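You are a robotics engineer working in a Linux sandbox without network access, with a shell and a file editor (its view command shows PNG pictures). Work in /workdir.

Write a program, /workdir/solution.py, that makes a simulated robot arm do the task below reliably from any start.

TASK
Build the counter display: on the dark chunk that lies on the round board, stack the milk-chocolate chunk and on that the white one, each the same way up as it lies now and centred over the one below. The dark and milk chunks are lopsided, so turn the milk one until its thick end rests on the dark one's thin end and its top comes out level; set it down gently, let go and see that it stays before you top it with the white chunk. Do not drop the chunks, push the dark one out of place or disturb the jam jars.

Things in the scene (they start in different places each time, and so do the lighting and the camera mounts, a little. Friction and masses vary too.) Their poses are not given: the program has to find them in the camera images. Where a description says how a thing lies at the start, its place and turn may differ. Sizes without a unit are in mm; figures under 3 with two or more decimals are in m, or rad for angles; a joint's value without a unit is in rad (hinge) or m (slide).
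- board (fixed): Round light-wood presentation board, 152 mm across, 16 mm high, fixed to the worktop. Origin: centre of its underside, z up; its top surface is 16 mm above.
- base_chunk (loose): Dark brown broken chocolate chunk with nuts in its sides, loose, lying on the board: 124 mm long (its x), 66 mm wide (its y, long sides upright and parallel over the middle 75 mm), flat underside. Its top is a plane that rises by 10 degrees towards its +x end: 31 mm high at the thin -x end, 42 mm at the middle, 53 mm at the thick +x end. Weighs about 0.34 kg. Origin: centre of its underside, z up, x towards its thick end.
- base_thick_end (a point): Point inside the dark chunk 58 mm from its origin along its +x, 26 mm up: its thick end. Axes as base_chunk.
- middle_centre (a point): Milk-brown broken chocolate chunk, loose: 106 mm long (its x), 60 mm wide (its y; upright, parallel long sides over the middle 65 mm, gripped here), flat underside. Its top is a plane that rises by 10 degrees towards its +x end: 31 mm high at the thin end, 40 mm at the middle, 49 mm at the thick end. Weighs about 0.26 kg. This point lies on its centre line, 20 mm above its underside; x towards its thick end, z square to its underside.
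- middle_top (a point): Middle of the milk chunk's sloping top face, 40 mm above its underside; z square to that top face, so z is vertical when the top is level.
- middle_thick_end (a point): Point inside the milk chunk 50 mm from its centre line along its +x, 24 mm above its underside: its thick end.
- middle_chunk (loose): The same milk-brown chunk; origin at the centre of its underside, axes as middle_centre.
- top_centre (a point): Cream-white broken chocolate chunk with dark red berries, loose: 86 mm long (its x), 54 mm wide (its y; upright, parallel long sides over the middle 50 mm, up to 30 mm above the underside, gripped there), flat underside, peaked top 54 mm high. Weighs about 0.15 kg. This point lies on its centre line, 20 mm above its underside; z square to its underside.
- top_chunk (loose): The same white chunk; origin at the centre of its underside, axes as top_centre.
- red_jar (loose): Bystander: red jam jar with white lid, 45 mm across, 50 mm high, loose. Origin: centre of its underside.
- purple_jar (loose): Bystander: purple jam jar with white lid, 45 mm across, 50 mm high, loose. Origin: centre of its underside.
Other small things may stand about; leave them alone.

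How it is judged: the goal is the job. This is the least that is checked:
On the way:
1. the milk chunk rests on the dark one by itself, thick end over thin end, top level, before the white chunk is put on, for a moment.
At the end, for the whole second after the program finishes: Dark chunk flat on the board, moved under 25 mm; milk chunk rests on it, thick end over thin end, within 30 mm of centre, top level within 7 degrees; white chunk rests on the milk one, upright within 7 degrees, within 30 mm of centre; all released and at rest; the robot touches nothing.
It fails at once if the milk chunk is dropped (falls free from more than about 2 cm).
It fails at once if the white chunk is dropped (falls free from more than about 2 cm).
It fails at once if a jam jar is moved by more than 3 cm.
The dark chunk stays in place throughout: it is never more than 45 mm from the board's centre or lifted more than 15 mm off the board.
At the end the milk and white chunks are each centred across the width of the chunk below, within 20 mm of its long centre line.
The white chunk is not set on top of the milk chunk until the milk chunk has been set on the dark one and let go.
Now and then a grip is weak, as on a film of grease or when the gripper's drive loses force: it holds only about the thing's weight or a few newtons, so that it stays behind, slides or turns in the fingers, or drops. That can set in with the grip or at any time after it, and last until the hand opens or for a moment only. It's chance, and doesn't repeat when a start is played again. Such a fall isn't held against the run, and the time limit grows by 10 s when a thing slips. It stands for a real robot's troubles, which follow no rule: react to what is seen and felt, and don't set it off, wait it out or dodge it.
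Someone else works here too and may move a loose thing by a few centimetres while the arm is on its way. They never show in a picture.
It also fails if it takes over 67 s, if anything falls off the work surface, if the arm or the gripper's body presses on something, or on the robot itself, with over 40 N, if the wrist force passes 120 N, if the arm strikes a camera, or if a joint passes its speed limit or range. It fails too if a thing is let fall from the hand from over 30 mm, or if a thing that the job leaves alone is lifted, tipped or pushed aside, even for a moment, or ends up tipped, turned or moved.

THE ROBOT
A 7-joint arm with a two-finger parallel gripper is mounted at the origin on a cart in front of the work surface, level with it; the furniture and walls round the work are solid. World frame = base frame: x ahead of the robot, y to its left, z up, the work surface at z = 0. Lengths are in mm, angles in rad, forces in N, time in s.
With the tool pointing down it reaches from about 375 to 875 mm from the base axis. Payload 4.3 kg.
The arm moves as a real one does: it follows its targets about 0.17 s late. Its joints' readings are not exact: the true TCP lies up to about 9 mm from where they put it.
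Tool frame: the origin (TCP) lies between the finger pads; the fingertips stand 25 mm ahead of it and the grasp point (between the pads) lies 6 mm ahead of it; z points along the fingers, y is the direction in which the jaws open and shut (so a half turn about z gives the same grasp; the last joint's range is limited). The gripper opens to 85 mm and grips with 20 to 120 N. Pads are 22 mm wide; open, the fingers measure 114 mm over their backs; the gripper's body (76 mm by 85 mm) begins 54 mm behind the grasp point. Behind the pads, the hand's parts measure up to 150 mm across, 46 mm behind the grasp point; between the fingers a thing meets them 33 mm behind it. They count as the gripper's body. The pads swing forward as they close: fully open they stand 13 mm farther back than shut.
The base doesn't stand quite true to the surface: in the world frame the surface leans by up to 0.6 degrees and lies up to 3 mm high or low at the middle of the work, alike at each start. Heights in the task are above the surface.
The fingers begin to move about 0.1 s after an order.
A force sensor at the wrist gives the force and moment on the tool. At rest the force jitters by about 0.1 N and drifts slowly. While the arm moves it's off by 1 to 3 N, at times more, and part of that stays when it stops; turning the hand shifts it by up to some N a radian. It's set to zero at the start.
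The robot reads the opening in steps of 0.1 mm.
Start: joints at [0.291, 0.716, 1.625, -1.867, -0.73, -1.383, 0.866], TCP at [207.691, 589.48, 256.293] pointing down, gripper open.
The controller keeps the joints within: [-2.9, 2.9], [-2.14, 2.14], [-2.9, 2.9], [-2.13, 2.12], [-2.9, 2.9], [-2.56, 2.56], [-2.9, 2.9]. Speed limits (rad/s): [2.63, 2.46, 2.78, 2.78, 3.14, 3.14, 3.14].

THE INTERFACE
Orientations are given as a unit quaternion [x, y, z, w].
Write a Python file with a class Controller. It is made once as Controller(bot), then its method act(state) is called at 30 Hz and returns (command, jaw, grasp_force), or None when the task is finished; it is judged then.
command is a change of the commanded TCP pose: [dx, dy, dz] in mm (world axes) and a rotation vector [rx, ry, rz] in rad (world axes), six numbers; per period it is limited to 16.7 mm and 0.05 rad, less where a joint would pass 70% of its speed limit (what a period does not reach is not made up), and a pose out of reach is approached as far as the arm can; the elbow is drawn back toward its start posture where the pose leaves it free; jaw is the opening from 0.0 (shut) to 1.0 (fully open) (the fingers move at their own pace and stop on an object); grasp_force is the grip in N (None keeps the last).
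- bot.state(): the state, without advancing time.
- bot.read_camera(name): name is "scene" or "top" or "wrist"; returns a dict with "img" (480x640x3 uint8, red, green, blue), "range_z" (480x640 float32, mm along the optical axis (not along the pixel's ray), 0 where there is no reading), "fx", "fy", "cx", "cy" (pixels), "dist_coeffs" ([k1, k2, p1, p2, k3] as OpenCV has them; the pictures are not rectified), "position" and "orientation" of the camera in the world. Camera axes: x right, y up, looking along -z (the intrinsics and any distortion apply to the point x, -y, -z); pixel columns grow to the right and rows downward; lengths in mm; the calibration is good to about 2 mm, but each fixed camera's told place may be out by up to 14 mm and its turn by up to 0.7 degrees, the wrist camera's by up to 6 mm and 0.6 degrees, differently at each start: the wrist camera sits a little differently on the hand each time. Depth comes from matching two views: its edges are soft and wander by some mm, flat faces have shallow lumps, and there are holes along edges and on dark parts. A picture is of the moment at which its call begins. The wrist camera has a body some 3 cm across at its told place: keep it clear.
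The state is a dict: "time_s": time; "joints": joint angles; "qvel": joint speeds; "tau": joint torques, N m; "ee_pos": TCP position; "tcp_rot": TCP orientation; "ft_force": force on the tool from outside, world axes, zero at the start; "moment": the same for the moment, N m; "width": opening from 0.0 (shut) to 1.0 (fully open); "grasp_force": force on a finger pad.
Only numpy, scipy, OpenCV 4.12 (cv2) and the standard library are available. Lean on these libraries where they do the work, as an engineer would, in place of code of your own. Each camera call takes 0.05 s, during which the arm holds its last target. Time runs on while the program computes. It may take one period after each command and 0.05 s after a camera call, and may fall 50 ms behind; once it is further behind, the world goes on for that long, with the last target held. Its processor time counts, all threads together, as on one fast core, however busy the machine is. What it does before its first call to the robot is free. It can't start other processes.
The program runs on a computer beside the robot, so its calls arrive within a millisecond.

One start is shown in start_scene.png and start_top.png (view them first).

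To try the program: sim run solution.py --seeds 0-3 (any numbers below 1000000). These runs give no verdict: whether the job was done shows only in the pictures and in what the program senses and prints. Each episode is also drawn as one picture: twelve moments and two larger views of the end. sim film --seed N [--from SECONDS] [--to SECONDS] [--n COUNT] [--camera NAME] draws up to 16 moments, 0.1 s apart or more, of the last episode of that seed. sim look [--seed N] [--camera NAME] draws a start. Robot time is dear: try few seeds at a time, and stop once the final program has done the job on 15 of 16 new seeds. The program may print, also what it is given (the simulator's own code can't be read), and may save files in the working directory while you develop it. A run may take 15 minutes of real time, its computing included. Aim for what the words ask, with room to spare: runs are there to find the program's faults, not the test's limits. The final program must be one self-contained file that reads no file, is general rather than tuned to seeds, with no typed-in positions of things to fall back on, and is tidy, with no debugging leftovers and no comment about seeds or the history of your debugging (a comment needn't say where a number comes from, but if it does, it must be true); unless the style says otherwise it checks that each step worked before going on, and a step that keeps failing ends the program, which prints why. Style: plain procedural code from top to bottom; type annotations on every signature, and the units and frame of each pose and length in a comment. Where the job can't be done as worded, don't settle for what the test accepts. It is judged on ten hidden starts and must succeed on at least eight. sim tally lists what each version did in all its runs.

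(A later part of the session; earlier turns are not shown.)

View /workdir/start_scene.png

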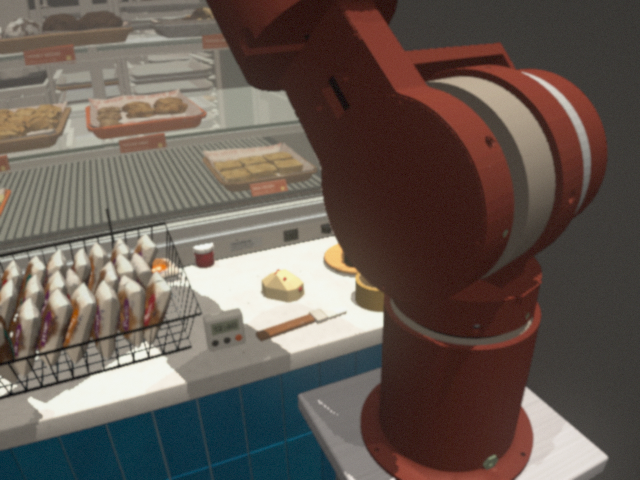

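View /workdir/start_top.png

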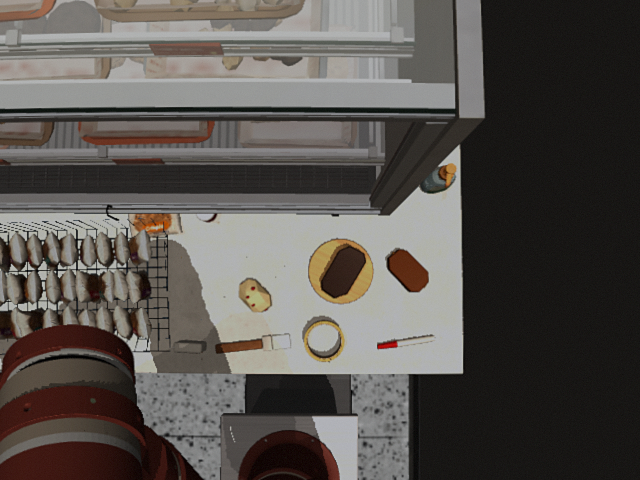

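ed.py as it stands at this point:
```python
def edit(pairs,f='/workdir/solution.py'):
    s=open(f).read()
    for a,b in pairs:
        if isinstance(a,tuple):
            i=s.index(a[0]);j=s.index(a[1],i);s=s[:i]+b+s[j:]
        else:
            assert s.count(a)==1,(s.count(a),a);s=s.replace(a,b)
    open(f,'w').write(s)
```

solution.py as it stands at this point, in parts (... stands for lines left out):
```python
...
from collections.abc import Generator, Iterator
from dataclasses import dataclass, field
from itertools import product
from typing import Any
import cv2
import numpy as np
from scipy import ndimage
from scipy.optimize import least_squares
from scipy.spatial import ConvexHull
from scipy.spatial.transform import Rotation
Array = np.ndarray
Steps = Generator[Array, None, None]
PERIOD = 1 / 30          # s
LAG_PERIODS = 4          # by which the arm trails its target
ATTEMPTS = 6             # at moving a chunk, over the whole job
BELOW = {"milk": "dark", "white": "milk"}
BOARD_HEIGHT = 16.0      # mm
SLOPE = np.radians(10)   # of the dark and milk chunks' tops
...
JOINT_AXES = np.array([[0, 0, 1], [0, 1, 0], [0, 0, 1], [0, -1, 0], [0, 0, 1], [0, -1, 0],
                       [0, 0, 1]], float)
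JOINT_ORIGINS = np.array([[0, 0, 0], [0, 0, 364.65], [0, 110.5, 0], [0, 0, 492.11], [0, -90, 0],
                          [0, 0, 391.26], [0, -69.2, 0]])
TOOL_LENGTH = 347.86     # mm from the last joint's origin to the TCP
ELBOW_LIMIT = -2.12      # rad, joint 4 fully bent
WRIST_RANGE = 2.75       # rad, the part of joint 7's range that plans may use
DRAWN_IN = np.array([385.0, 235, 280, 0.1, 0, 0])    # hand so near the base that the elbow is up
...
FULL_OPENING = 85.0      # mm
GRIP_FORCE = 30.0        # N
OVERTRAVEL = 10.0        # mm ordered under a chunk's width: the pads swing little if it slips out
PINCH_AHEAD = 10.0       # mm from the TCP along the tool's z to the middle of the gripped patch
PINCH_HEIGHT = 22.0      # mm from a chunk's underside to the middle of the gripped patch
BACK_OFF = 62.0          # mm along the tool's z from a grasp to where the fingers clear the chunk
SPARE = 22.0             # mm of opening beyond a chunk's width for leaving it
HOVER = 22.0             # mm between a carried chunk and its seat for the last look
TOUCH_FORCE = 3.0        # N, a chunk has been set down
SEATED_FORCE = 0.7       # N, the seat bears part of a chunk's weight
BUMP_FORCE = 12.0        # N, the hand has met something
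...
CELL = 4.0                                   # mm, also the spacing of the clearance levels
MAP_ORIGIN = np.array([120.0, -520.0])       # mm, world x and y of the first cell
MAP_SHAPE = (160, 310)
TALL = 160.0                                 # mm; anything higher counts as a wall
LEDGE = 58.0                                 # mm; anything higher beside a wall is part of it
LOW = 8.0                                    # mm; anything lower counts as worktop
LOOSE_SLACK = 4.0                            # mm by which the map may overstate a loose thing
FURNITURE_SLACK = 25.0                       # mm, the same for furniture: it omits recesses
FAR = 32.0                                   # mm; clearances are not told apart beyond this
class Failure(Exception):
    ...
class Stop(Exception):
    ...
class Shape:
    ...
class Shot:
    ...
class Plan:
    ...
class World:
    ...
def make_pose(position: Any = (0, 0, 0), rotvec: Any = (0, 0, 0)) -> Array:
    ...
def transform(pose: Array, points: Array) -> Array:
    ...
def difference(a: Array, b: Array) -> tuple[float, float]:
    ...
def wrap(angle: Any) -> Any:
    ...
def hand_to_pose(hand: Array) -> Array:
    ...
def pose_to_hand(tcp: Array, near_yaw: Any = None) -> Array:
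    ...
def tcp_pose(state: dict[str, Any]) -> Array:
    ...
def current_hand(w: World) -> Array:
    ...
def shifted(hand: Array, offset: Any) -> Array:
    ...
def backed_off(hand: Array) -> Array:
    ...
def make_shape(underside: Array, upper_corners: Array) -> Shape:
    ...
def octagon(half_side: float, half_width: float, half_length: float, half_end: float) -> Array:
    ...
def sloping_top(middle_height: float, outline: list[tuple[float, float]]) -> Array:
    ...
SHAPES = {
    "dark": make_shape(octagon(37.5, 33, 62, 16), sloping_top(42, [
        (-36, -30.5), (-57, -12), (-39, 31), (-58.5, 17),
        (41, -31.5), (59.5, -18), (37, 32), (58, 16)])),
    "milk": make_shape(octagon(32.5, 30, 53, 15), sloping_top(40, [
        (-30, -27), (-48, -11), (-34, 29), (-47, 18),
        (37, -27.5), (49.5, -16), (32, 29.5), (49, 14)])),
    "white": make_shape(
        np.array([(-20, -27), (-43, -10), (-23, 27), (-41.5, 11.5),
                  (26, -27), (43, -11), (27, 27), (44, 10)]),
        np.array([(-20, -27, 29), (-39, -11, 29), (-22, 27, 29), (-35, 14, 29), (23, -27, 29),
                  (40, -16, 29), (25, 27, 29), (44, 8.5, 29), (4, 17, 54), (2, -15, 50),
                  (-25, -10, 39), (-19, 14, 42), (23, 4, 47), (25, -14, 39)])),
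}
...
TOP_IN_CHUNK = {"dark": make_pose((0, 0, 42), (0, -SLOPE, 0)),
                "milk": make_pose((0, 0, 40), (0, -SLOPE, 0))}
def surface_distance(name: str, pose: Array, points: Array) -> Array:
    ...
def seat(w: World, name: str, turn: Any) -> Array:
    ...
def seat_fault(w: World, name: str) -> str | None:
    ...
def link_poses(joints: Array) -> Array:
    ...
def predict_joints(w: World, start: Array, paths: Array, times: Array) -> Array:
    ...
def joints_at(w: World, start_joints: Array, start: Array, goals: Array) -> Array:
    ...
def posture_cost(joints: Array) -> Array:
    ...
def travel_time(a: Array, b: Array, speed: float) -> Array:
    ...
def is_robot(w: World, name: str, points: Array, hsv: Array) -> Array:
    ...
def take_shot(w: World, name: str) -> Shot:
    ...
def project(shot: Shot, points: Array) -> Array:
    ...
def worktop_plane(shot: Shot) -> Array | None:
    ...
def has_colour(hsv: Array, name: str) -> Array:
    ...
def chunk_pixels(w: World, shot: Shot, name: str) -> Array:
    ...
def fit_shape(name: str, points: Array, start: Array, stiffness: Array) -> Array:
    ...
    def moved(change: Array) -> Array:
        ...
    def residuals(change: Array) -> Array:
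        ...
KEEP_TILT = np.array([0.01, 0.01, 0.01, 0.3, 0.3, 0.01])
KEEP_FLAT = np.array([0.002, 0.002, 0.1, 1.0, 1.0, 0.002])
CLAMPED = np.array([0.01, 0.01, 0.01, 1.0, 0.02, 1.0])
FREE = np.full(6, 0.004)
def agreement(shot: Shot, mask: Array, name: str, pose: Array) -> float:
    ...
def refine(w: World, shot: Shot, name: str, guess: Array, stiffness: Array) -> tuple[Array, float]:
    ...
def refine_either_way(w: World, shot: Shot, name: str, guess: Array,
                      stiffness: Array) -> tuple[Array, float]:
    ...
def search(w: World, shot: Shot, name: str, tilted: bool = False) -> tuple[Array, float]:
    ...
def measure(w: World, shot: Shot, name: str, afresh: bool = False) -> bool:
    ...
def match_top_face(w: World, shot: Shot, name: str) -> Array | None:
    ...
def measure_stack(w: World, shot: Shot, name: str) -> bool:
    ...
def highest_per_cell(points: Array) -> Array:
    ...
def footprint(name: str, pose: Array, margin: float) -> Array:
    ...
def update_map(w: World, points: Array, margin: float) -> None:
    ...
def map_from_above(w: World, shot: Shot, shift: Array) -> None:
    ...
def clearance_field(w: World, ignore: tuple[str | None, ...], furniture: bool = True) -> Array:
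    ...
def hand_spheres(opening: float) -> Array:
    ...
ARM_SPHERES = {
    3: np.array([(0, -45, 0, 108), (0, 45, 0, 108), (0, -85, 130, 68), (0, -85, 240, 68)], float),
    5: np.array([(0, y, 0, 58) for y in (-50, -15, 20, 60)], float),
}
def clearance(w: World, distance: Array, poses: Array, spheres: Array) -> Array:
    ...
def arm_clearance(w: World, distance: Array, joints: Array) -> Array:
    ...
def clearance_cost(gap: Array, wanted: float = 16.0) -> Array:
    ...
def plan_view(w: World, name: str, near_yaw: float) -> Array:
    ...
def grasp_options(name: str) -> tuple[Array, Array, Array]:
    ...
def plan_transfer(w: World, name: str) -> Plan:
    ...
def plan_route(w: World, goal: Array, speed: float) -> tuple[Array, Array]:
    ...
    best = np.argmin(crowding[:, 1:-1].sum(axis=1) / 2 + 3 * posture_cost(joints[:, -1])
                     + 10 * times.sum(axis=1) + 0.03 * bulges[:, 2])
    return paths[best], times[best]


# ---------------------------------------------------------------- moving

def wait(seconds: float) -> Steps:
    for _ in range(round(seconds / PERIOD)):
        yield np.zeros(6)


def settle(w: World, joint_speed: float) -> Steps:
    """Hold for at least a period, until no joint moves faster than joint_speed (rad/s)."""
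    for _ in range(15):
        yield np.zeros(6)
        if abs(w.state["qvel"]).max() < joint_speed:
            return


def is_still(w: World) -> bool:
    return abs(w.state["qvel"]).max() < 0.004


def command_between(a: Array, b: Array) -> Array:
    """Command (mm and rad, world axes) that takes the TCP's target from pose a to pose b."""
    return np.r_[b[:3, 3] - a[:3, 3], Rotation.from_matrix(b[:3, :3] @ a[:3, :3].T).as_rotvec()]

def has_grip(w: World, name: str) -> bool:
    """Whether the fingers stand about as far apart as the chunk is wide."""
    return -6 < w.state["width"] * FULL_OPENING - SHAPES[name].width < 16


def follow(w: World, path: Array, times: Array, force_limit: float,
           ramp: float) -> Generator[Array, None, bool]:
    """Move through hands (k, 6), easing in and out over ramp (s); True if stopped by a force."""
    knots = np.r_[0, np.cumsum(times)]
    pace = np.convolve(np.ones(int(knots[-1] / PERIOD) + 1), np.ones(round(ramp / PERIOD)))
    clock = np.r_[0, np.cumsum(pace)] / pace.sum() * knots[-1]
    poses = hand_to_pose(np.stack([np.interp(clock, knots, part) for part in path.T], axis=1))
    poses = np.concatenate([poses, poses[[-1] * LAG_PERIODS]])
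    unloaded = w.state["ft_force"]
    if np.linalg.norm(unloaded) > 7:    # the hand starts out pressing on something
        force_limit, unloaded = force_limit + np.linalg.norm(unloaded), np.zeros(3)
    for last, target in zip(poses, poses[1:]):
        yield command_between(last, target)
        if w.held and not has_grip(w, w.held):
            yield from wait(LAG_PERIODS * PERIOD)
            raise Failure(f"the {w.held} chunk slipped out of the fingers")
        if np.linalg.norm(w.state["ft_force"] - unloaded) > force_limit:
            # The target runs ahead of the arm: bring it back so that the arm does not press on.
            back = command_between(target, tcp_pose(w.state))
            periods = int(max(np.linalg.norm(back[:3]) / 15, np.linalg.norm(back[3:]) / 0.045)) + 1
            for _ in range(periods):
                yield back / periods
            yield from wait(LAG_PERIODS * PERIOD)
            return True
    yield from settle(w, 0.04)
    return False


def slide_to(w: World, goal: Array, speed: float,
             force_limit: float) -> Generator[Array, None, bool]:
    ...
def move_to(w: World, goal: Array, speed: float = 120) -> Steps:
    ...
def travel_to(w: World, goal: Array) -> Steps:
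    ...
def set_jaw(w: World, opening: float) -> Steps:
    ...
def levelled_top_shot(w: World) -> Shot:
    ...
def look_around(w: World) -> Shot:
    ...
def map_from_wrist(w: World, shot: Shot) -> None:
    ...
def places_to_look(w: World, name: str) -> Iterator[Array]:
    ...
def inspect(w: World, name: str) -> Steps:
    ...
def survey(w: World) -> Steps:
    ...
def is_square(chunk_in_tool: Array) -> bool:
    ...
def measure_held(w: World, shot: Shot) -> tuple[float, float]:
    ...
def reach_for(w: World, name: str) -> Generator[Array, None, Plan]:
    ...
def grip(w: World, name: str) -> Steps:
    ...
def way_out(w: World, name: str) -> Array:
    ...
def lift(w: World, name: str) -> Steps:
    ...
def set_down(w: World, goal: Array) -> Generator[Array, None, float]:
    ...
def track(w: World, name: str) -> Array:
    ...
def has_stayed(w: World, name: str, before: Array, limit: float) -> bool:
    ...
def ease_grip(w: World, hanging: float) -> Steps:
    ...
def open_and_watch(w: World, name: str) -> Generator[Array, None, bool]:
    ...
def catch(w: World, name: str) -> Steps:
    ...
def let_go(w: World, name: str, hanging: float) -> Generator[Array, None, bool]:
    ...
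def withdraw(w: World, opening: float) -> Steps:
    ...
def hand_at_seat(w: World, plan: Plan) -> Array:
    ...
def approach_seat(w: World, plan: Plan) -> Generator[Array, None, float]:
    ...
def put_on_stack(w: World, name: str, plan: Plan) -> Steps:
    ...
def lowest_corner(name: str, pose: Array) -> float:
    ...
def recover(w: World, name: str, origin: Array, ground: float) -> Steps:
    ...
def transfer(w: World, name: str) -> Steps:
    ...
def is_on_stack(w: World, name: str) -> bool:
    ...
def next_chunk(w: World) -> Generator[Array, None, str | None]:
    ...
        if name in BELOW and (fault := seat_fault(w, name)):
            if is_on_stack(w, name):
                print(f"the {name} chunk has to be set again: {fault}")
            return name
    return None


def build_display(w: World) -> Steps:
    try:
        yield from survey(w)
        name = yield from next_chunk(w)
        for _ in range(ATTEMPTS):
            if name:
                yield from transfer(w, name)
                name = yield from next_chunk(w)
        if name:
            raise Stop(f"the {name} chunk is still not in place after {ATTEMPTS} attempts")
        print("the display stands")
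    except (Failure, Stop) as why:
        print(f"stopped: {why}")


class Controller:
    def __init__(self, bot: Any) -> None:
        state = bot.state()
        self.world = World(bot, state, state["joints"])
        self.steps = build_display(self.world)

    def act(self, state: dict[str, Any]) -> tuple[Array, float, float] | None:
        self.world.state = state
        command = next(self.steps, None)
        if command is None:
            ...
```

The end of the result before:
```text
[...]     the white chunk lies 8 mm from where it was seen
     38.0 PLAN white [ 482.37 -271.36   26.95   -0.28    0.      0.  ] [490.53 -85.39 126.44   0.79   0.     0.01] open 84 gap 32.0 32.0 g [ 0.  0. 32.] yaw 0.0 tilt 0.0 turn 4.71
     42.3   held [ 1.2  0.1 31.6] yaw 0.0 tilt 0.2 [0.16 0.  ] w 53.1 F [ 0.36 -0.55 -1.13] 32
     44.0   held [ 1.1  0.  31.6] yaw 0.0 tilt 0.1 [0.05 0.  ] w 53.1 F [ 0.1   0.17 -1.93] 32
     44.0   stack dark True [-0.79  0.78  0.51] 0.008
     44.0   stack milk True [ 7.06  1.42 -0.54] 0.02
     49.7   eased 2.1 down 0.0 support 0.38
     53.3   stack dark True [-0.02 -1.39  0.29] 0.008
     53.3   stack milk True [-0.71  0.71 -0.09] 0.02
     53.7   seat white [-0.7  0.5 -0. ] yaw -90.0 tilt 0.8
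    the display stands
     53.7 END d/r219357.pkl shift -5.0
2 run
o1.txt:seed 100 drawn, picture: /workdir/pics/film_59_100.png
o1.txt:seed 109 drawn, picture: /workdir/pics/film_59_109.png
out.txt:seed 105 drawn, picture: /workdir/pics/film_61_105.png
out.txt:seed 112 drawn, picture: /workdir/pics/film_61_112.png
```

```bash
cd /workdir && sim film --seed 100 --from 11.0 --to 12.19 --n 12 --camera wrist
```

```text
picture: /workdir/pics/part_17_100.png
```

View /workdir/pics/part_17_100.png

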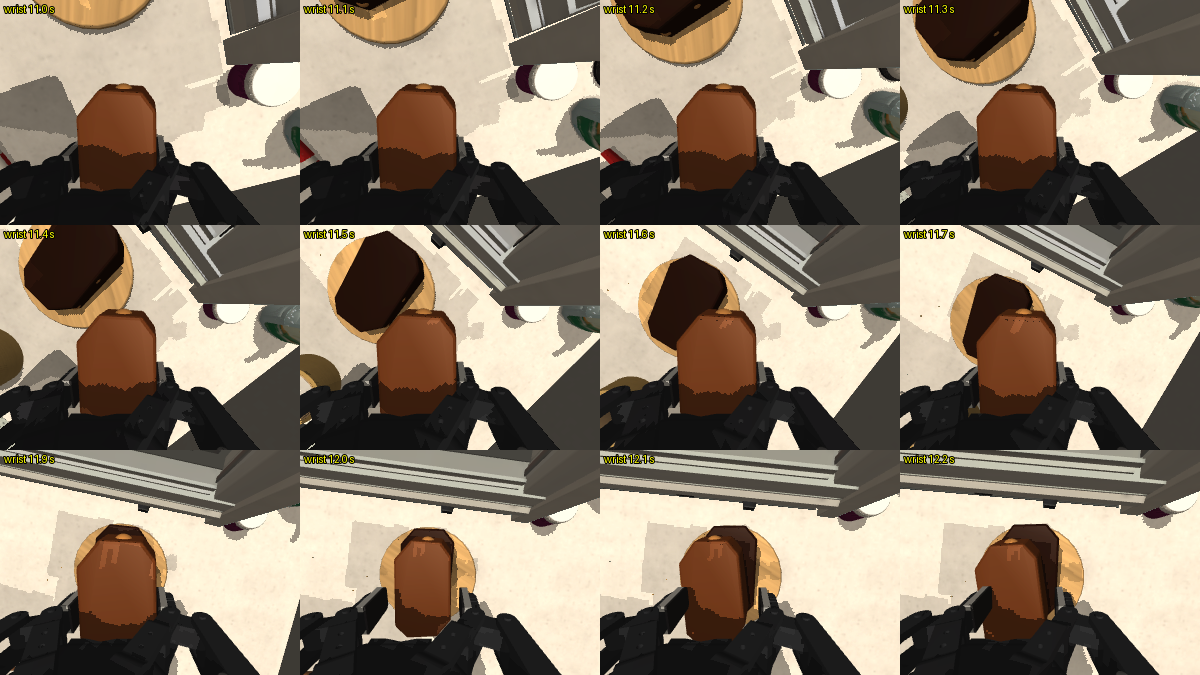

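```bash
cd /workdir && cat > e.py <<'EOF'
from ed import edit
edit([
('''    """Whether the fingers stand about as far apart as the chunk is wide."""
    return -6 < w.state["width"] * FULL_OPENING - SHAPES[name].width < 16
''','''    """Whether the fingers press on something about as wide as the chunk."""
    excess = w.state["width"] * FULL_OPENING - SHAPES[name].width    # mm
    return -6 < excess < 16 and w.state["grasp_force"] > 0.3


def halt(w: World, target: Array, rise: float) -> Steps:
    """Bring the target pose, which runs ahead of the arm, back to the TCP and a rise (mm) above."""
    back = command_between(target, make_pose((0, 0, rise)) @ tcp_pose(w.state))
    periods = int(max(np.linalg.norm(back[:3]) / 15, np.linalg.norm(back[3:]) / 0.045)) + 1
    for _ in range(periods):
        yield back / periods
    yield from wait(LAG_PERIODS * PERIOD)
'''),
(('''            yield from wait(LAG_PERIODS * PERIOD)
            raise Failure(f"the {w.held} chunk slipped''','''    yield from settle(w, 0.04)'''),'''            yield from halt(w, target, 15)
            raise Failure(f"the {w.held} chunk slipped out of the fingers")
        if np.linalg.norm(w.state["ft_force"] - unloaded) > force_limit:
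            yield from halt(w, target, 0)
            return True
'''),
('''def wait(seconds: float) -> Steps:
''','''def wait(seconds: float) -> Steps:
    """Hold the target."""
'''),
('''def is_still(w: World) -> bool:
''','''def is_still(w: World) -> bool:
    """Whether no joint so much as creeps."""
'''),
('''def build_display(w: World) -> Steps:
''','''def build_display(w: World) -> Steps:
    """The whole job; prints how it ended."""
'''),
('''class Controller:
''','''class Controller:
    """Runs build_display, one command per period."""

'''),
])
EOF
python3 e.py; awk 'length>100{print FILENAME": "FNR": "length}' solution.py; python3 -m pyflakes solution.py 2>&1 | head; python3 - <<'EOF'
import ast,re
s=open('/workdir/solution.py').read();t=ast.parse(s)
for n in ast.walk(t):
    if isinstance(n,ast.FunctionDef):
        if n.returns is None or any(a.annotation is None and a.arg!='self' for a in n.args.args):print('ann',n.name)
        if len(re.findall(r'\b'+n.name+r'\b',s))<2:print('unused',n.name)
for n in t.body:
    if isinstance(n,ast.Assign):
        k=n.targets[0].id
        if len(re.findall(r'\b'+k+r'\b',s))<2:print('unused',k)
EOF
sed -n '/^def reach_for/,$p' solution.py
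```

```text
unused __init__
def reach_for(w: World, name: str) -> Generator[Array, None, Plan]:
    """Bring the open fingers round the chunk, following it if it has been moved."""
    for _ in range(3):
        plan = plan_transfer(w, name)
        if plan.loose_gap < -LOOSE_SLACK or plan.gap < -FURNITURE_SLACK:
            raise Failure(f"there is no room for the hand at the {name} chunk or at its seat")
        planned_for = w.chunks[name]
        w.opening = plan.opening
        yield from travel_to(w, backed_off(plan.pick))
        shot = take_shot(w, "wrist")
        if not measure(w, shot, name):
            raise Failure(f"the {name} chunk is no longer under the hand")
        moved, turned = difference(planned_for, w.chunks[name])
        if moved < 10 and turned < 0.15:
            break
        print(f"the {name} chunk lies {moved:.0f} mm from where it was seen")
        map_from_wrist(w, shot)
    else:
        raise Failure(f"the {name} chunk keeps moving")
    plan.pick = pose_to_hand(w.chunks[name] @ plan.grasp_in_chunk, plan.pick[3])
    if difference(tcp_pose(w.state), hand_to_pose(backed_off(plan.pick)))[0] > 4:
        yield from move_to(w, backed_off(plan.pick))
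    if plan.gap < 0:
        print(f"the map leaves the hand {-plan.gap:.0f} mm too little room; feeling the way")
    yield from slide_to(w, plan.pick, 70 if plan.gap > 0 else 35, 7.0)
    if difference(tcp_pose(w.state), hand_to_pose(plan.pick))[0] > 8:
        raise Failure(f"the fingers do not get down round the {name} chunk")
    return plan


def grip(w: World, name: str) -> Steps:
    """Close the fingers on the chunk between them."""
    yield from set_jaw(w, SHAPES[name].width - OVERTRAVEL)
    if not has_grip(w, name):
        raise Failure(f"the fingers missed the {name} chunk")
    chunk = np.linalg.inv(tcp_pose(w.state)) @ w.chunks[name]        # tool frame
    if is_square(chunk):
        # The pads turn the chunk parallel to themselves and centre it.
        patch = np.linalg.inv(chunk) @ (0, 0, PINCH_AHEAD, 1) * (1, 0, 1, 1)    # mm, chunk frame
        straighten = Rotation.align_vectors([0, np.sign(chunk[1, 1]), 0], chunk[:3, 1])[0]
        chunk[:3, :3] = straighten.as_matrix() @ chunk[:3, :3]
        chunk[:3, 3] = (0, 0, PINCH_AHEAD) - chunk[:3, :3] @ patch[:3]
    w.held, w.held_in_tool = name, chunk


def way_out(w: World, name: str) -> Array:
    """Offset (mm, world axes) by which to draw a chunk from under an overhang before lifting."""
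    lengths = np.arange(0, 91, 10.0)
    angles = np.array([0, -0.45, 0.45, -0.9, 0.9])
    pulls = np.c_[-np.cos(angles), np.sin(angles), np.zeros(5)][:, None] * lengths[:, None]
    chunk, spheres = w.chunks[name], SHAPES[name].spheres
    overhead = clearance(w, clearance_field(w, (name, BELOW[name])),
                         make_pose(pulls + [0, 0, 45]) @ chunk, spheres)
    if overhead[0, 0] > 5:
        return np.zeros(3)
    loose = clearance_field(w, (name,), furniture=False)
    beside = np.minimum(clearance(w, loose, make_pose(pulls) @ chunk, spheres),
                        clearance(w, loose, make_pose(pulls) @ tcp_pose(w.state),
                                  hand_spheres(SHAPES[name].width + 6)))
    closing_in = (np.diff(beside, prepend=beside[:, :1]) < -0.3) & (beside < 7)
    cost = clearance_cost(overhead, 8) + clearance_cost(beside, 10) + 0.1 * lengths
    cost[np.logical_or.accumulate(closing_in, axis=1)] = np.inf
    return pulls.reshape(-1, 3)[np.argmin(cost)]


def lift(w: World, name: str) -> Steps:
    """Lift the gripped chunk a little and see that it has come along."""
    yield from slide_to(w, shifted(current_hand(w), (0, 0, 18)), 90, BUMP_FORCE)
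    expected = tcp_pose(w.state) @ w.held_in_tool
    slid, tipped = measure_held(w, take_shot(w, "wrist"))
    sank = expected[2, 3] - w.chunks[name][2, 3]     # mm
    if slid > 18 or tipped > 0.15 or sank > (3 if is_square(w.held_in_tool) else 10):
        raise Failure(f"the {name} chunk slips in the fingers")
    if w.state["grasp_force"] < GRIP_FORCE / 2:
        raise Failure(f"the grip on the {name} chunk is weak")
    if is_square(w.held_in_tool):
        # The chunk is centred between the pads, so any offset seen across them is the camera's.
        offset = (w.held_in_tool @ (0, 0, PINCH_HEIGHT, 1))[1]       # mm, tool frame
        w.camera_shift -= offset
        w.held_in_tool[1, 3] -= offset


def set_down(w: World, goal: Array) -> Generator[Array, None, float]:
    """Lower the held chunk until it is felt to touch, which should be at about the goal hand.

    Returns the vertical force (N) that the wrist read while the chunk still hung free.
    """
    hanging = w.state["ft_force"][2]
    if w.state["ee_pos"][2] > goal[2] + 8:
        if not (yield from slide_to(w, shifted(goal, (0, 0, 6)), 40, 2 * TOUCH_FORCE)):
            hanging = w.state["ft_force"][2]
    for _ in range(4):
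        if w.state["ft_force"][2] - hanging > TOUCH_FORCE:
            return hanging
        if not (yield from slide_to(w, shifted(goal, (0, 0, -6)), 4, TOUCH_FORCE)):
            break
        if w.state["ee_pos"][2] < goal[2] + 2:
            return hanging
    # A weak grip passes on no force; the chunk then shows that it has landed by staying behind.
    if measure_held(w, take_shot(w, "wrist"))[0] > 3:
        return hanging
    raise Failure(f"nothing is felt under the {w.held} chunk")


def track(w: World, name: str) -> Array:
    """Look at a chunk that may be creeping; returns its world x and y (mm), NaN if it is gone."""
    pose, score = refine(w, take_shot(w, "wrist"), name, w.chunks[name], KEEP_TILT)
    if score <= 0:
        return np.full(2, np.nan)
    w.chunks[name] = pose
    return pose[:2, 3]


def has_stayed(w: World, name: str, before: Array, limit: float) -> bool:
    """Look whether a chunk is still within a limit (mm) of the world x and y (mm) before."""
    return bool(np.linalg.norm(track(w, name) - before) < limit)


def ease_grip(w: World, hanging: float) -> Steps:
    """Ease the grip to about a newton, with the arm still and the chunk felt to be on its seat.

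    The arm creeps after it has stopped, and may lift the chunk off again: then the wrist reads
    the force (N) of the hanging chunk once more, and the hand is lowered.
    """
    w.opening = w.state["width"] * FULL_OPENING - 1.2
    calm, eased = 0.0, 0.0       # s
    lowered = 0.0                # mm
    for elapsed in np.arange(0, 7, PERIOD):
        squeeze = w.state["grasp_force"]
        if squeeze < 1.2:
            return
        lifted = squeeze < 15 and w.state["ft_force"][2] - hanging < SEATED_FORCE
        step = 0.05 if lifted and lowered < 3 else 0.0       # mm
        lowered += step
        calm = calm + PERIOD if is_still(w) and not step else 0.0
        if squeeze > 7 or calm > 0.25 or elapsed > 4:
            rate = np.interp(squeeze, (1, 3, 9, 24, 28), (0.14, 0.22, 0.6, 1, 2.4))      # mm/s
            # A grip on the chunk's corners is springier, and takes more opening to ease.
            w.opening += rate * PERIOD * np.interp(eased, (1.5, 2.5), (1, 4))
            eased += PERIOD
        yield np.array([0, 0, -step, 0, 0, 0])


def open_and_watch(w: World, name: str) -> Generator[Array, None, bool]:
    """Take off the last of the grip, watching the chunk; False as soon as it starts to slide."""
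    before = track(w, name)
    for look in range(45):
        if w.state["grasp_force"] < 0.02:
            break
        if is_still(w):
            w.opening += 0.015 if look < 18 else 0.05
        yield np.zeros(6)
        if not has_stayed(w, name, before, 2.2):
            return False
    # Get the pads clear of the arm's twitches, and pause while they can still act as a stop.
    for step in [0.05, 0.2, 0.4, 0.5] + [0] * 6 + [1, 3] + [0] * 5:      # mm per look
        w.opening += step
        yield np.zeros(6)
        if not has_stayed(w, name, before, 2.2):
            return False
    return True


def catch(w: World, name: str) -> Steps:
    """Grip a sliding chunk again; the white one is pressed down to stop the milk one under it."""
    w.opening = SHAPES[name].width - OVERTRAVEL
    yield from wait(0.13)
    if name == "white":
        yield from slide_to(w, shifted(current_hand(w), (0, 0, -6)), 12, 5.0)
    track(w, name)
    yield from grip(w, name)


def let_go(w: World, name: str, hanging: float) -> Generator[Array, None, bool]:
    """Release a chunk that touches its seat; False, with the chunk held, if it will not stay.

    Friction may only just hold the milk chunk on the slope, and then the least jolt sets it going
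    for good. So the grip is taken off by hundredths of a millimetre, and a slide is caught.
    """
    for _ in range(3):
        w.chunks[name], w.held = tcp_pose(w.state) @ w.held_in_tool, None
        yield from ease_grip(w, hanging)
        if (yield from open_and_watch(w, name)):
            return True
        print(f"the {name} chunk is sliding; catching it")
        yield from catch(w, name)
    return False


def withdraw(w: World, opening: float) -> Steps:
    """Open the fingers (mm) and draw them back along their length."""
    yield from set_jaw(w, opening)
    yield from move_to(w, backed_off(current_hand(w)), 100)


def hand_at_seat(w: World, plan: Plan) -> Array:
    """The hand that puts the held chunk on its seat, as both were last seen."""
    turns = plan.turn + np.array([0, np.pi] if w.held == "white" else [0])
    hands = pose_to_hand(seat(w, w.held, turns) @ np.linalg.inv(w.held_in_tool), plan.place[3])
    return hands[np.argmin(abs(hands[:, 3] - plan.place[3]))]


def approach_seat(w: World, plan: Plan) -> Generator[Array, None, float]:
    """From just above the seat, look once more and lower the held chunk; returns as set_down."""
    shot = take_shot(w, "wrist")
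    slid, tipped = measure_held(w, shot)
    if tipped > 0.3:
        raise Failure(f"the {w.held} chunk has tipped by {tipped:.2f} rad in the fingers")
    if slid > 2:
        print(f"the {w.held} chunk has slid {slid:.0f} mm in the fingers; allowing for it")
    if not measure_stack(w, shot, w.held):
        w.doubtful.add(BELOW[w.held])
        raise Failure(f"the {BELOW[w.held]} chunk is no longer where it was")
    goal = hand_at_seat(w, plan)
    error = abs(goal - current_hand(w))
    if error[:2].max() > 9 or error[3:].max() > 0.1:
        yield from move_to(w, shifted(goal, (0, 0, HOVER - 6)))
    return (yield from set_down(w, goal))


def put_on_stack(w: World, name: str, plan: Plan) -> Steps:
    """Carry the held chunk to its seat, correct by sight, set it down and see that it stays."""
    yield from travel_to(w, shifted(hand_at_seat(w, plan), (0, 0, HOVER)))
    for _ in range(2):
        hanging = yield from approach_seat(w, plan)
        if (yield from let_go(w, name, hanging)):
            break
        if name == "white":     # lifting it off would send the milk chunk down the slope
            raise Stop("the stack slides each time the white chunk is let go")
        yield from move_to(w, shifted(current_hand(w), (0, 0, HOVER)), 90)
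    else:
        raise Failure(f"the {name} chunk slides each time it is let go")
    yield from withdraw(w, SHAPES[name].width + SPARE)
    shot = take_shot(w, "wrist")
    if not measure(w, shot, name):
        raise Failure(f"the {name} chunk is not to be seen on the stack")
    if not measure_stack(w, shot, name) and name == "white":
        w.doubtful.add("milk")
    before = track(w, name)
    yield from wait(0.3)
    if not has_stayed(w, name, before, 2.5):
        raise Failure(f"the {name} chunk does not stay where it was put")


def lowest_corner(name: str, pose: Array) -> float:
    """World z (mm) of a posed chunk's lowest corner."""
    return transform(pose, SHAPES[name].corners)[:, 2].min()


def recover(w: World, name: str, origin: Array, ground: float) -> Steps:
    """Free the hand after a failed step.

    A chunk still held goes back to the hand at origin, where it lay at world z = ground (mm).
    """
    w.doubtful.add(name)
    if w.held and has_grip(w, name):
        sag = ground - lowest_corner(name, hand_to_pose(origin) @ w.held_in_tool)
        try:
            if np.linalg.norm((origin - current_hand(w))[:2]) > 15:
                yield from travel_to(w, shifted(origin, (0, 0, sag + HOVER)))
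            yield from set_down(w, shifted(origin, (0, 0, sag)))
        except Failure as why:
            print(why)
    if w.held:
        last = tcp_pose(w.state) @ w.held_in_tool
        yaw = np.arctan2(last[1, 0], last[0, 0])
        w.chunks[name] = make_pose((*last[:2, 3], ground), (0, 0, yaw))
        w.held = None
    yield from withdraw(w, SHAPES[name].width + SPARE)
    if np.linalg.norm((origin - current_hand(w))[:2]) < 45:
        pose, score = refine_either_way(w, take_shot(w, "wrist"), name, w.chunks[name], KEEP_TILT)
        if score > 0.5:
            w.chunks[name] = pose
            w.doubtful.discard(name)


def transfer(w: World, name: str) -> Steps:
    """One attempt at putting a chunk on the one below."""
    origin, ground = current_hand(w), w.floor
    try:
        plan = yield from reach_for(w, name)
        origin, ground = current_hand(w), lowest_corner(name, w.chunks[name])
        pull = way_out(w, name)
        yield from grip(w, name)
        if pull.any():
            if (yield from slide_to(w, shifted(origin, pull + [0, 0, 5]), 80, BUMP_FORCE)):
                raise Failure(f"the {name} chunk catches on something as it is drawn out")
            origin = shifted(current_hand(w), (0, 0, -5))
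        yield from lift(w, name)
        yield from put_on_stack(w, name, plan)
    except Failure as why:
        print(why)
        yield from recover(w, name, origin, ground)


def is_on_stack(w: World, name: str) -> bool:
    """Whether the chunk was last seen higher up than the board."""
    return name in w.chunks and w.chunks[name][2, 3] - w.floor > 2 * BOARD_HEIGHT


def next_chunk(w: World) -> Generator[Array, None, str | None]:
    """The lowest chunk that is not in place, or None when the display stands."""
    if is_on_stack(w, "white") and ("milk" in w.doubtful or seat_fault(w, "milk")):
        raise Stop("the milk chunk has shifted with the white one on it")
    for name in SHAPES:
        if name in w.doubtful:
            yield from inspect(w, name)
        if name in BELOW and (fault := seat_fault(w, name)):
            if is_on_stack(w, name):
                print(f"the {name} chunk has to be set again: {fault}")
            return name
    return None


def build_display(w: World) -> Steps:
    """The whole job; prints how it ended."""
    try:
        yield from survey(w)
        name = yield from next_chunk(w)
        for _ in range(ATTEMPTS):
            if name:
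                yield from transfer(w, name)
                name = yield from next_chunk(w)
        if name:
            raise Stop(f"the {name} chunk is still not in place after {ATTEMPTS} attempts")
        print("the display stands")
    except (Failure, Stop) as why:
        print(f"stopped: {why}")


class Controller:
    """Runs build_display, one command per period."""

    def __init__(self, bot: Any) -> None:
        state = bot.state()
        self.world = World(bot, state, state["joints"])
        self.steps = build_display(self.world)

    def act(self, state: dict[str, Any]) -> tuple[Array, float, float] | None:
        self.world.state = state
        command = next(self.steps, None)
        if command is None:
            return None
        return command, self.world.opening / FULL_OPENING, GRIP_FORCE
```

```bash
cd /workdir && sim run solution.py --seeds 200-207 | tee f1.txt | cut -c1-220; sim tally | tail -2
```

```text
seed 200: ran (51.72 s, 1.92 s of it while the program computed)
  peaks (forces smoothed over 0.04 s; joint_speed as a share of its limit): {'wrist_N': 20.34, 'joint_speed': 0.56}
  printed:
    the grip on the white chunk is weak
    the display stands
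seed 201: ran (42.74 s, 1.71 s of it while the program computed)
  peaks (forces smoothed over 0.04 s; joint_speed as a share of its limit): {'wrist_N': 31.09, 'joint_speed': 0.56}
  printed:
    the display stands
seed 202: ran (41.79 s, 1.76 s of it while the program computed)
  peaks (forces smoothed over 0.04 s; joint_speed as a share of its limit): {'wrist_N': 27.96, 'joint_speed': 0.56}
  printed:
    the display stands
seed 203: ran (39.42 s, 1.6 s of it while the program computed)
  peaks (forces smoothed over 0.04 s; joint_speed as a share of its limit): {'wrist_N': 29.12, 'joint_speed': 0.56}; upsets: ['middle_chunk was moved 23 mm at 5.4 s']
  printed:
    the display stands
seed 204: ran (37.86 s, 1.44 s of it while the program computed)
  peaks (forces smoothed over 0.04 s; joint_speed as a share of its limit): {'wrist_N': 35.85, 'joint_speed': 0.56}
  printed:
    the display stands
seed 205: ran (47.25 s, 1.8 s of it while the program computed)
  peaks (forces smoothed over 0.04 s; joint_speed as a share of its limit): {'wrist_N': 19.66, 'joint_speed': 0.56}; upsets: ['middle_chunk was moved 21 mm at 3.3 s']
  printed:
    the display stands
seed 206: ran (47.72 s, 1.78 s of it while the program computed)
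  peaks (forces smoothed over 0.04 s; joint_speed as a share of its limit): {'wrist_N': 26.05, 'joint_speed': 0.56}; upsets: ['middle_chunk was moved 22 mm at 4.8 s']
  printed:
    the display stands
seed 207: ran (43.92 s, 1.9 s of it while the program computed)
  peaks (forces smoothed over 0.04 s; joint_speed as a share of its limit): {'wrist_N': 17.39, 'joint_speed': 0.56}; upsets: ['middle_chunk was moved 16 mm at 5.8 s']
  printed:
    the display stands
seed 200 drawn, picture: /workdir/pics/film_69_200.png
seed 201 drawn, picture: /workdir/pics/film_69_201.png
seed 202 drawn, picture: /workdir/pics/film_69_202.png
seed 203 drawn, picture: /workdir/pics/film_69_203.png
seed 204 drawn, picture: /workdir/pics/film_69_204.png
seed 205 drawn, picture: /workdir/pics/film_69_205.png
seed 206 drawn, picture: /workdir/pics/film_69_206.png
seed 207 drawn, picture: /workdir/pics/film_69_207.png
8 run
version 24, dev.py: 2 runs, on seeds 105,112; peak wrist force 40 N, highest fall 82 mm, largest shift of a thing to be left alone 0 mm
version 25, solution.py as it stands: 8 runs, on seeds 200-207; peak wrist force 36 N, highest fall 0 mm, largest shift of a thing to be left alone 1 mm
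```

```bash
cd /workdir && sim run solution.py --seeds 208-215 | tee f2.txt | grep -v "drawn\|printed:" | cut -c1-220; sim tally | tail -1
cat > ends.py <<'EOF'
import cv2,numpy as np,re,sys
fs=[m for f in sys.argv[1:] for m in re.findall(r'picture: (\S+)',open(f).read())]
ims=[]
for f in fs:
    i=cv2.imread(f);a=i[675:,:600][30:400,100:470];b=cv2.resize(i[675:,600:][170:355,170:440],(540,370))
    t=np.clip(np.hstack([a,b])*1.15,0,255).astype(np.uint8);t=cv2.resize(t,None,fx=.8,fy=.8);cv2.putText(t,f[-7:-4],(5,25),0,.8,(0,0,255),2);ims.append(t)
ims+=[ims[0]*0]*(len(ims)%2)
cv2.imwrite(sys.argv[1][:-4]+'.png',np.vstack([np.hstack(ims[i:i+2]) for i in range(0,len(ims),2)]))
EOF
python3 ends.py f1.txt; python3 ends.py f2.txt
```

View /workdir/f1.png

View /workdir/f2.png

```text
seed 208: ran (44.63 s, 1.87 s of it while the program computed)
  peaks (forces smoothed over 0.04 s; joint_speed as a share of its limit): {'wrist_N': 22.59, 'joint_speed': 0.56}
    the display stands
seed 209: ran (43.93 s, 2.16 s of it while the program computed)
  peaks (forces smoothed over 0.04 s; joint_speed as a share of its limit): {'wrist_N': 22.28, 'joint_speed': 0.56}
    the display stands
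seed 210: ran (41.86 s, 1.72 s of it while the program computed)
  peaks (forces smoothed over 0.04 s; joint_speed as a share of its limit): {'wrist_N': 23.43, 'joint_speed': 0.56}; upsets: ['middle_chunk was moved 23 mm at 5.2 s']
    the display stands
seed 211: ran (59.03 s, 2.39 s of it while the program computed)
  peaks (forces smoothed over 0.04 s; joint_speed as a share of its limit): {'wrist_N': 30.0, 'joint_speed': 0.56}; upsets: ['middle_chunk was moved 22 mm at 6.0 s']
    the milk chunk does not sit in the fingers as it should
    the milk chunk does not sit in the fingers as it should
    the display stands
seed 212: ran (50.03 s, 2.03 s of it while the program computed)
  peaks (forces smoothed over 0.04 s; joint_speed as a share of its limit): {'wrist_N': 25.56, 'joint_speed': 0.56}
    the milk chunk does not sit in the fingers as it should
    the display stands
seed 213: ran (41.18 s, 1.89 s of it while the program computed)
  peaks (forces smoothed over 0.04 s; joint_speed as a share of its limit): {'wrist_N': 20.52, 'joint_speed': 0.56}
    the display stands
seed 214: ran (49.44 s, 2.06 s of it while the program computed)
  peaks (forces smoothed over 0.04 s; joint_speed as a share of its limit): {'wrist_N': 42.29, 'joint_speed': 0.56}; upsets: ['middle_chunk was moved 24 mm at 3.4 s']
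    the white chunk slips in the fingers
    the display stands
seed 215: ran (50.46 s, 2.01 s of it while the program computed)
  peaks (forces smoothed over 0.04 s; joint_speed as a share of its limit): {'wrist_N': 27.43, 'joint_speed': 0.56}; upsets: ['middle_chunk was moved 25 mm at 5.1 s']
    the map leaves the hand 16 mm too little room; feeling the way
    the display stands
8 run
version 25, solution.py as it stands: 16 runs, on seeds 200-215; peak wrist force 42 N, highest fall 0 mm, largest shift of a thing to be left alone 1 mm
```

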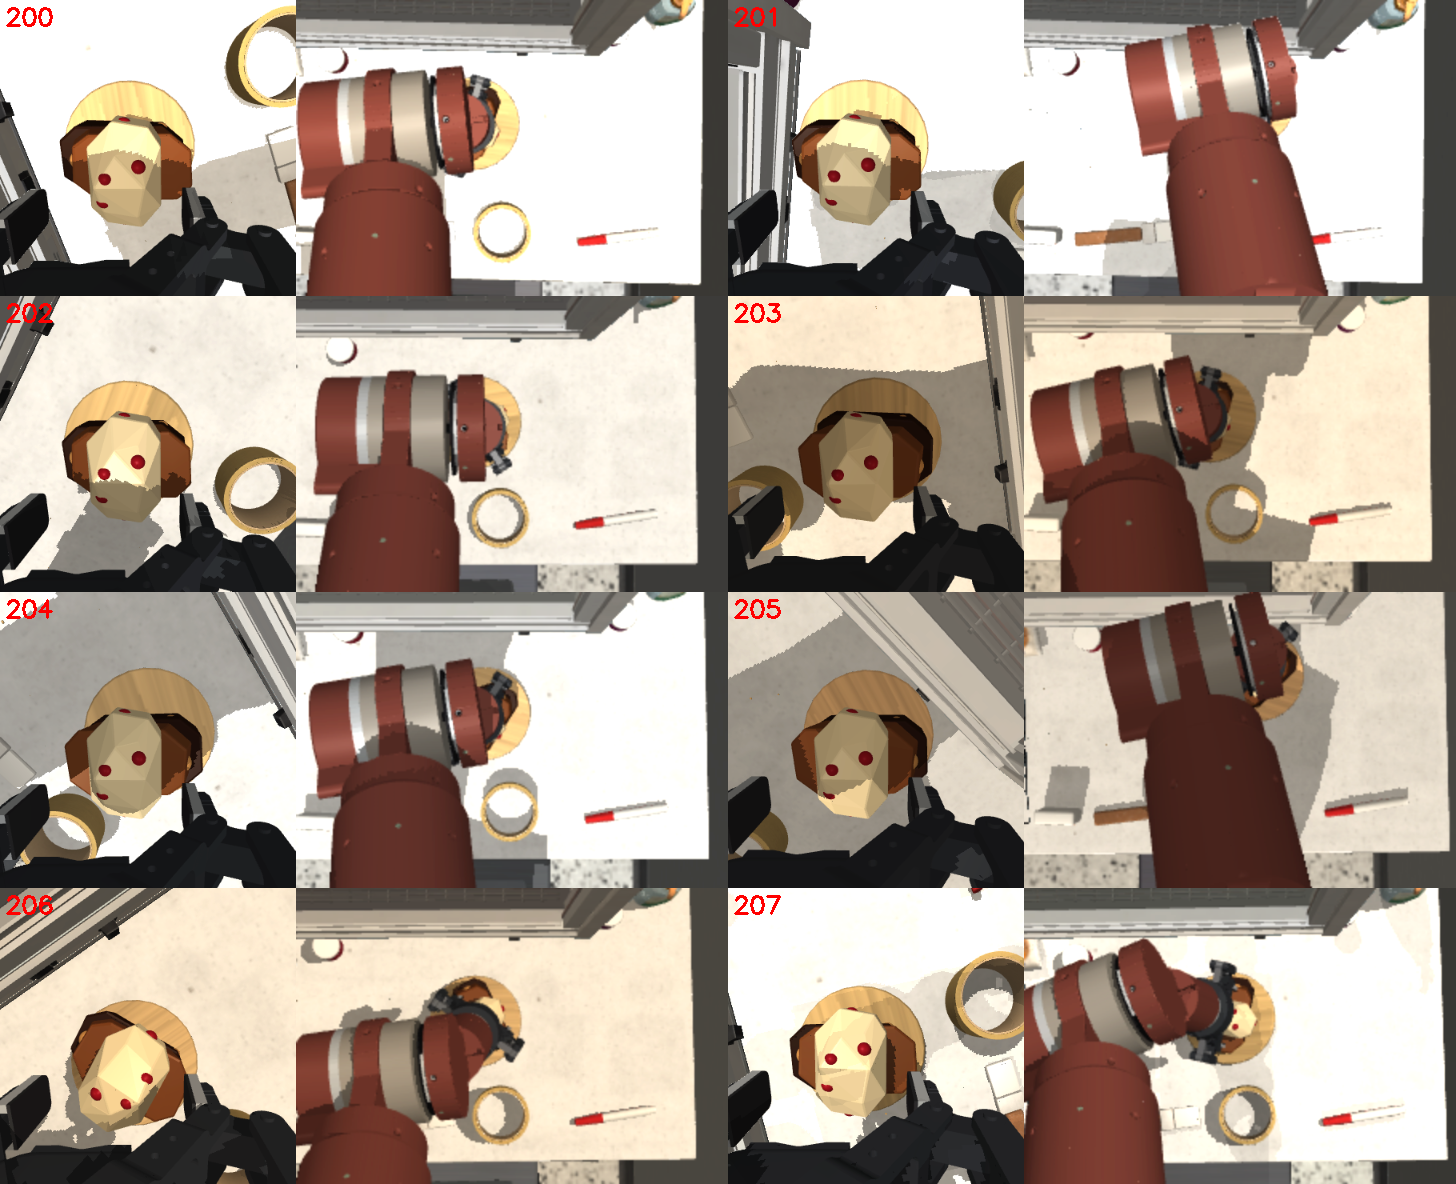

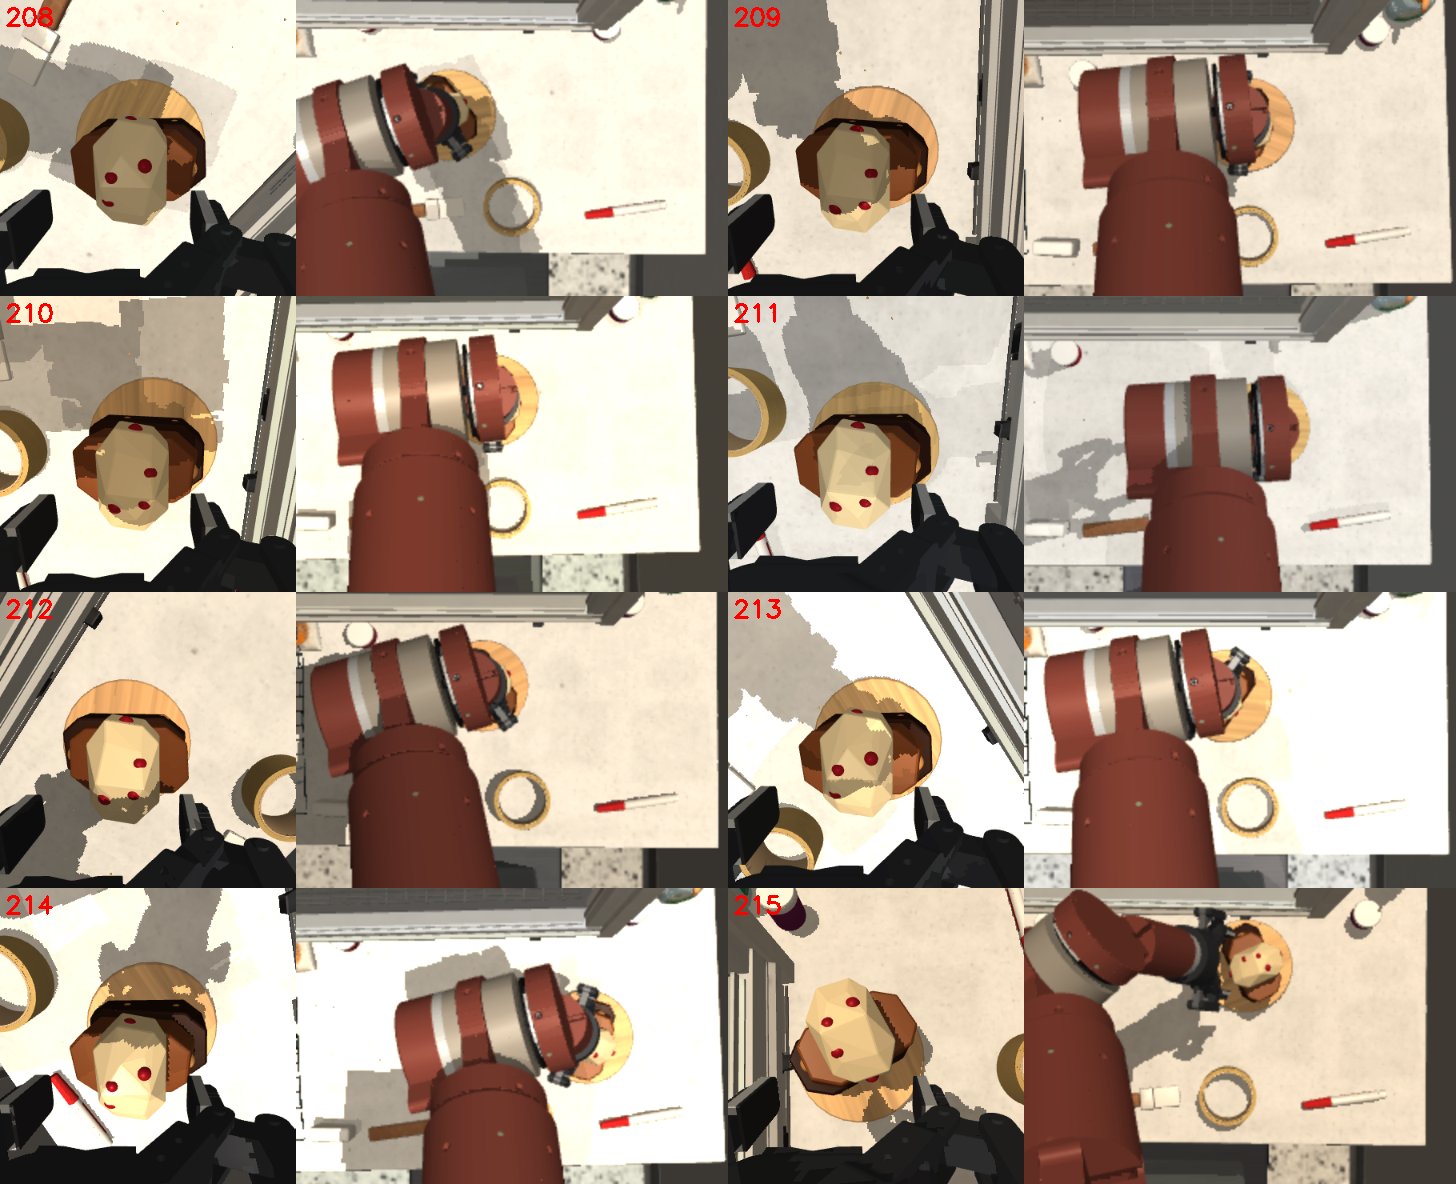

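```bash
cd /workdir && a=$(sim film --seed 211 --from 10 --to 22 --n 12 --camera wrist | cut -d' ' -f2); b=$(sim film --seed 212 --from 9.5 --to 12.5 --n 4 --camera wrist| cut -d' ' -f2); python3 -c "
import cv2,numpy as np
a=cv2.imread('$a');b=cv2.resize(cv2.imread('$b'),None,fx=.5,fy=.5);h=b.shape[0]//2
b=np.hstack([b[:h],b[h:2*h]]);cv2.imwrite('m.png',np.vstack([a,cv2.resize(b,(a.shape[1],h))]))"; grep -n -i "seed\|debug\|TODO\|open(" solution.py; sim tally | tail -12
```

View /workdir/m.png

```text
version 14, dev.py: 6 runs, on seeds 0,9,14,21,32,46; peak wrist force 40 N, highest fall 0 mm, largest shift of a thing to be left alone 49 mm
version 15, dev.py: 5 runs, on seeds 21,100-103; peak wrist force 73 N, highest fall 16 mm, largest shift of a thing to be left alone 0 mm
version 16, dev.py: 1 runs, on seeds 101; peak wrist force 24 N, highest fall 0 mm, largest shift of a thing to be left alone 0 mm
version 17, dev.py: 1 runs, on seeds 103; peak wrist force 34 N, highest fall 0 mm, largest shift of a thing to be left alone 0 mm
version 18, dev.py: 1 runs, on seeds 101; peak wrist force 29 N, highest fall 0 mm, largest shift of a thing to be left alone 0 mm
version 19, dev.py: 5 runs, on seeds 21,101,103-105; peak wrist force 39 N, highest fall 0 mm, largest shift of a thing to be left alone 1 mm
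version 20, dev.py: 6 runs, on seeds 3,103,106-109; peak wrist force 145 N, highest fall 9 mm, largest shift of a thing to be left alone 0 mm
version 21, dev.py: 6 runs, on seeds 103,106,110-113; peak wrist force 121 N, highest fall 3 mm, largest shift of a thing to be left alone 0 mm
version 22, dev.py: 5 runs, on seeds 3,103,106,111,114; peak wrist force 39 N, highest fall 0 mm, largest shift of a thing to be left alone 0 mm
version 23, dev.py: 2 runs, on seeds 100,109; peak wrist force 153 N, highest fall 40 mm, largest shift of a thing to be left alone 1 mm
version 24, dev.py: 2 runs, on seeds 105,112; peak wrist force 40 N, highest fall 82 mm, largest shift of a thing to be left alone 0 mm
version 25, solution.py as it stands: 16 runs, on seeds 200-215; peak wrist force 42 N, highest fall 0 mm, largest shift of a thing to be left alone 1 mm
```

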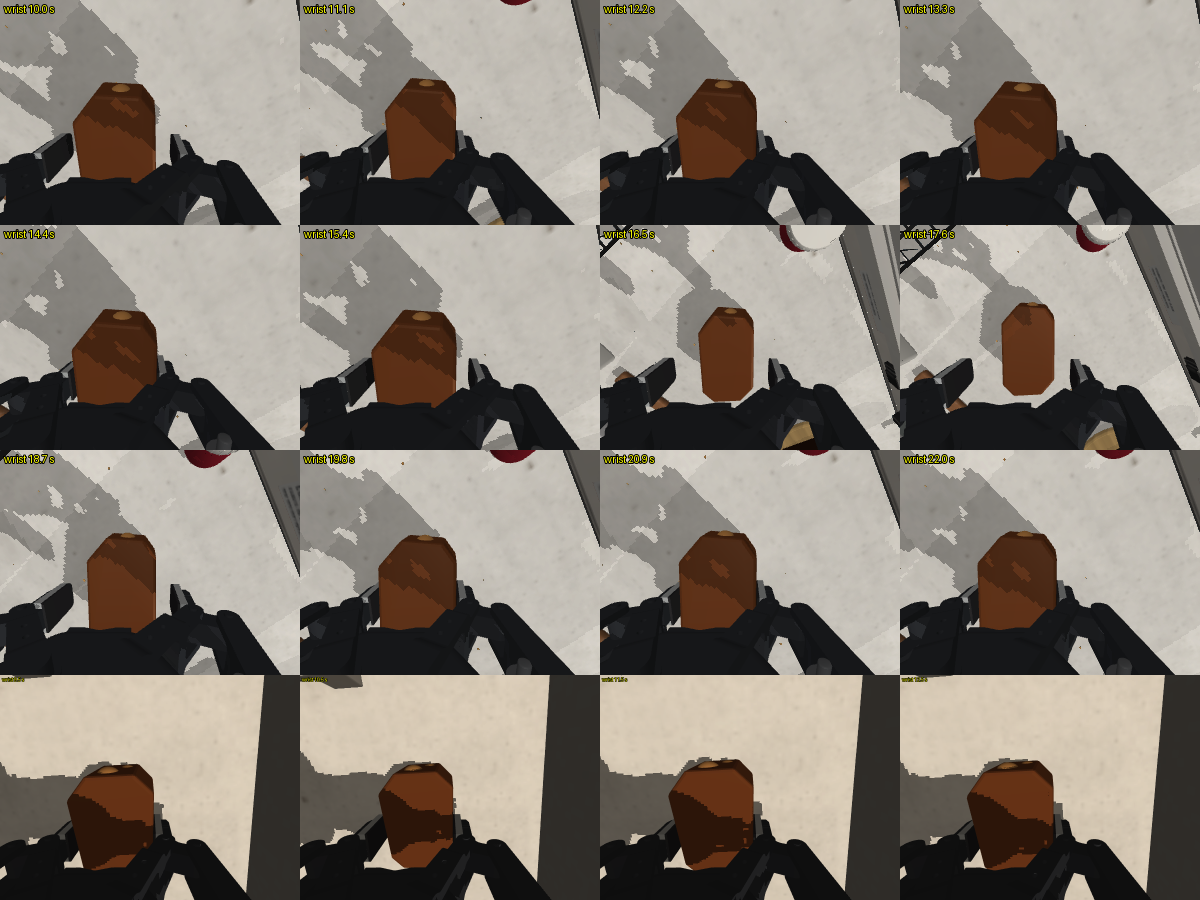

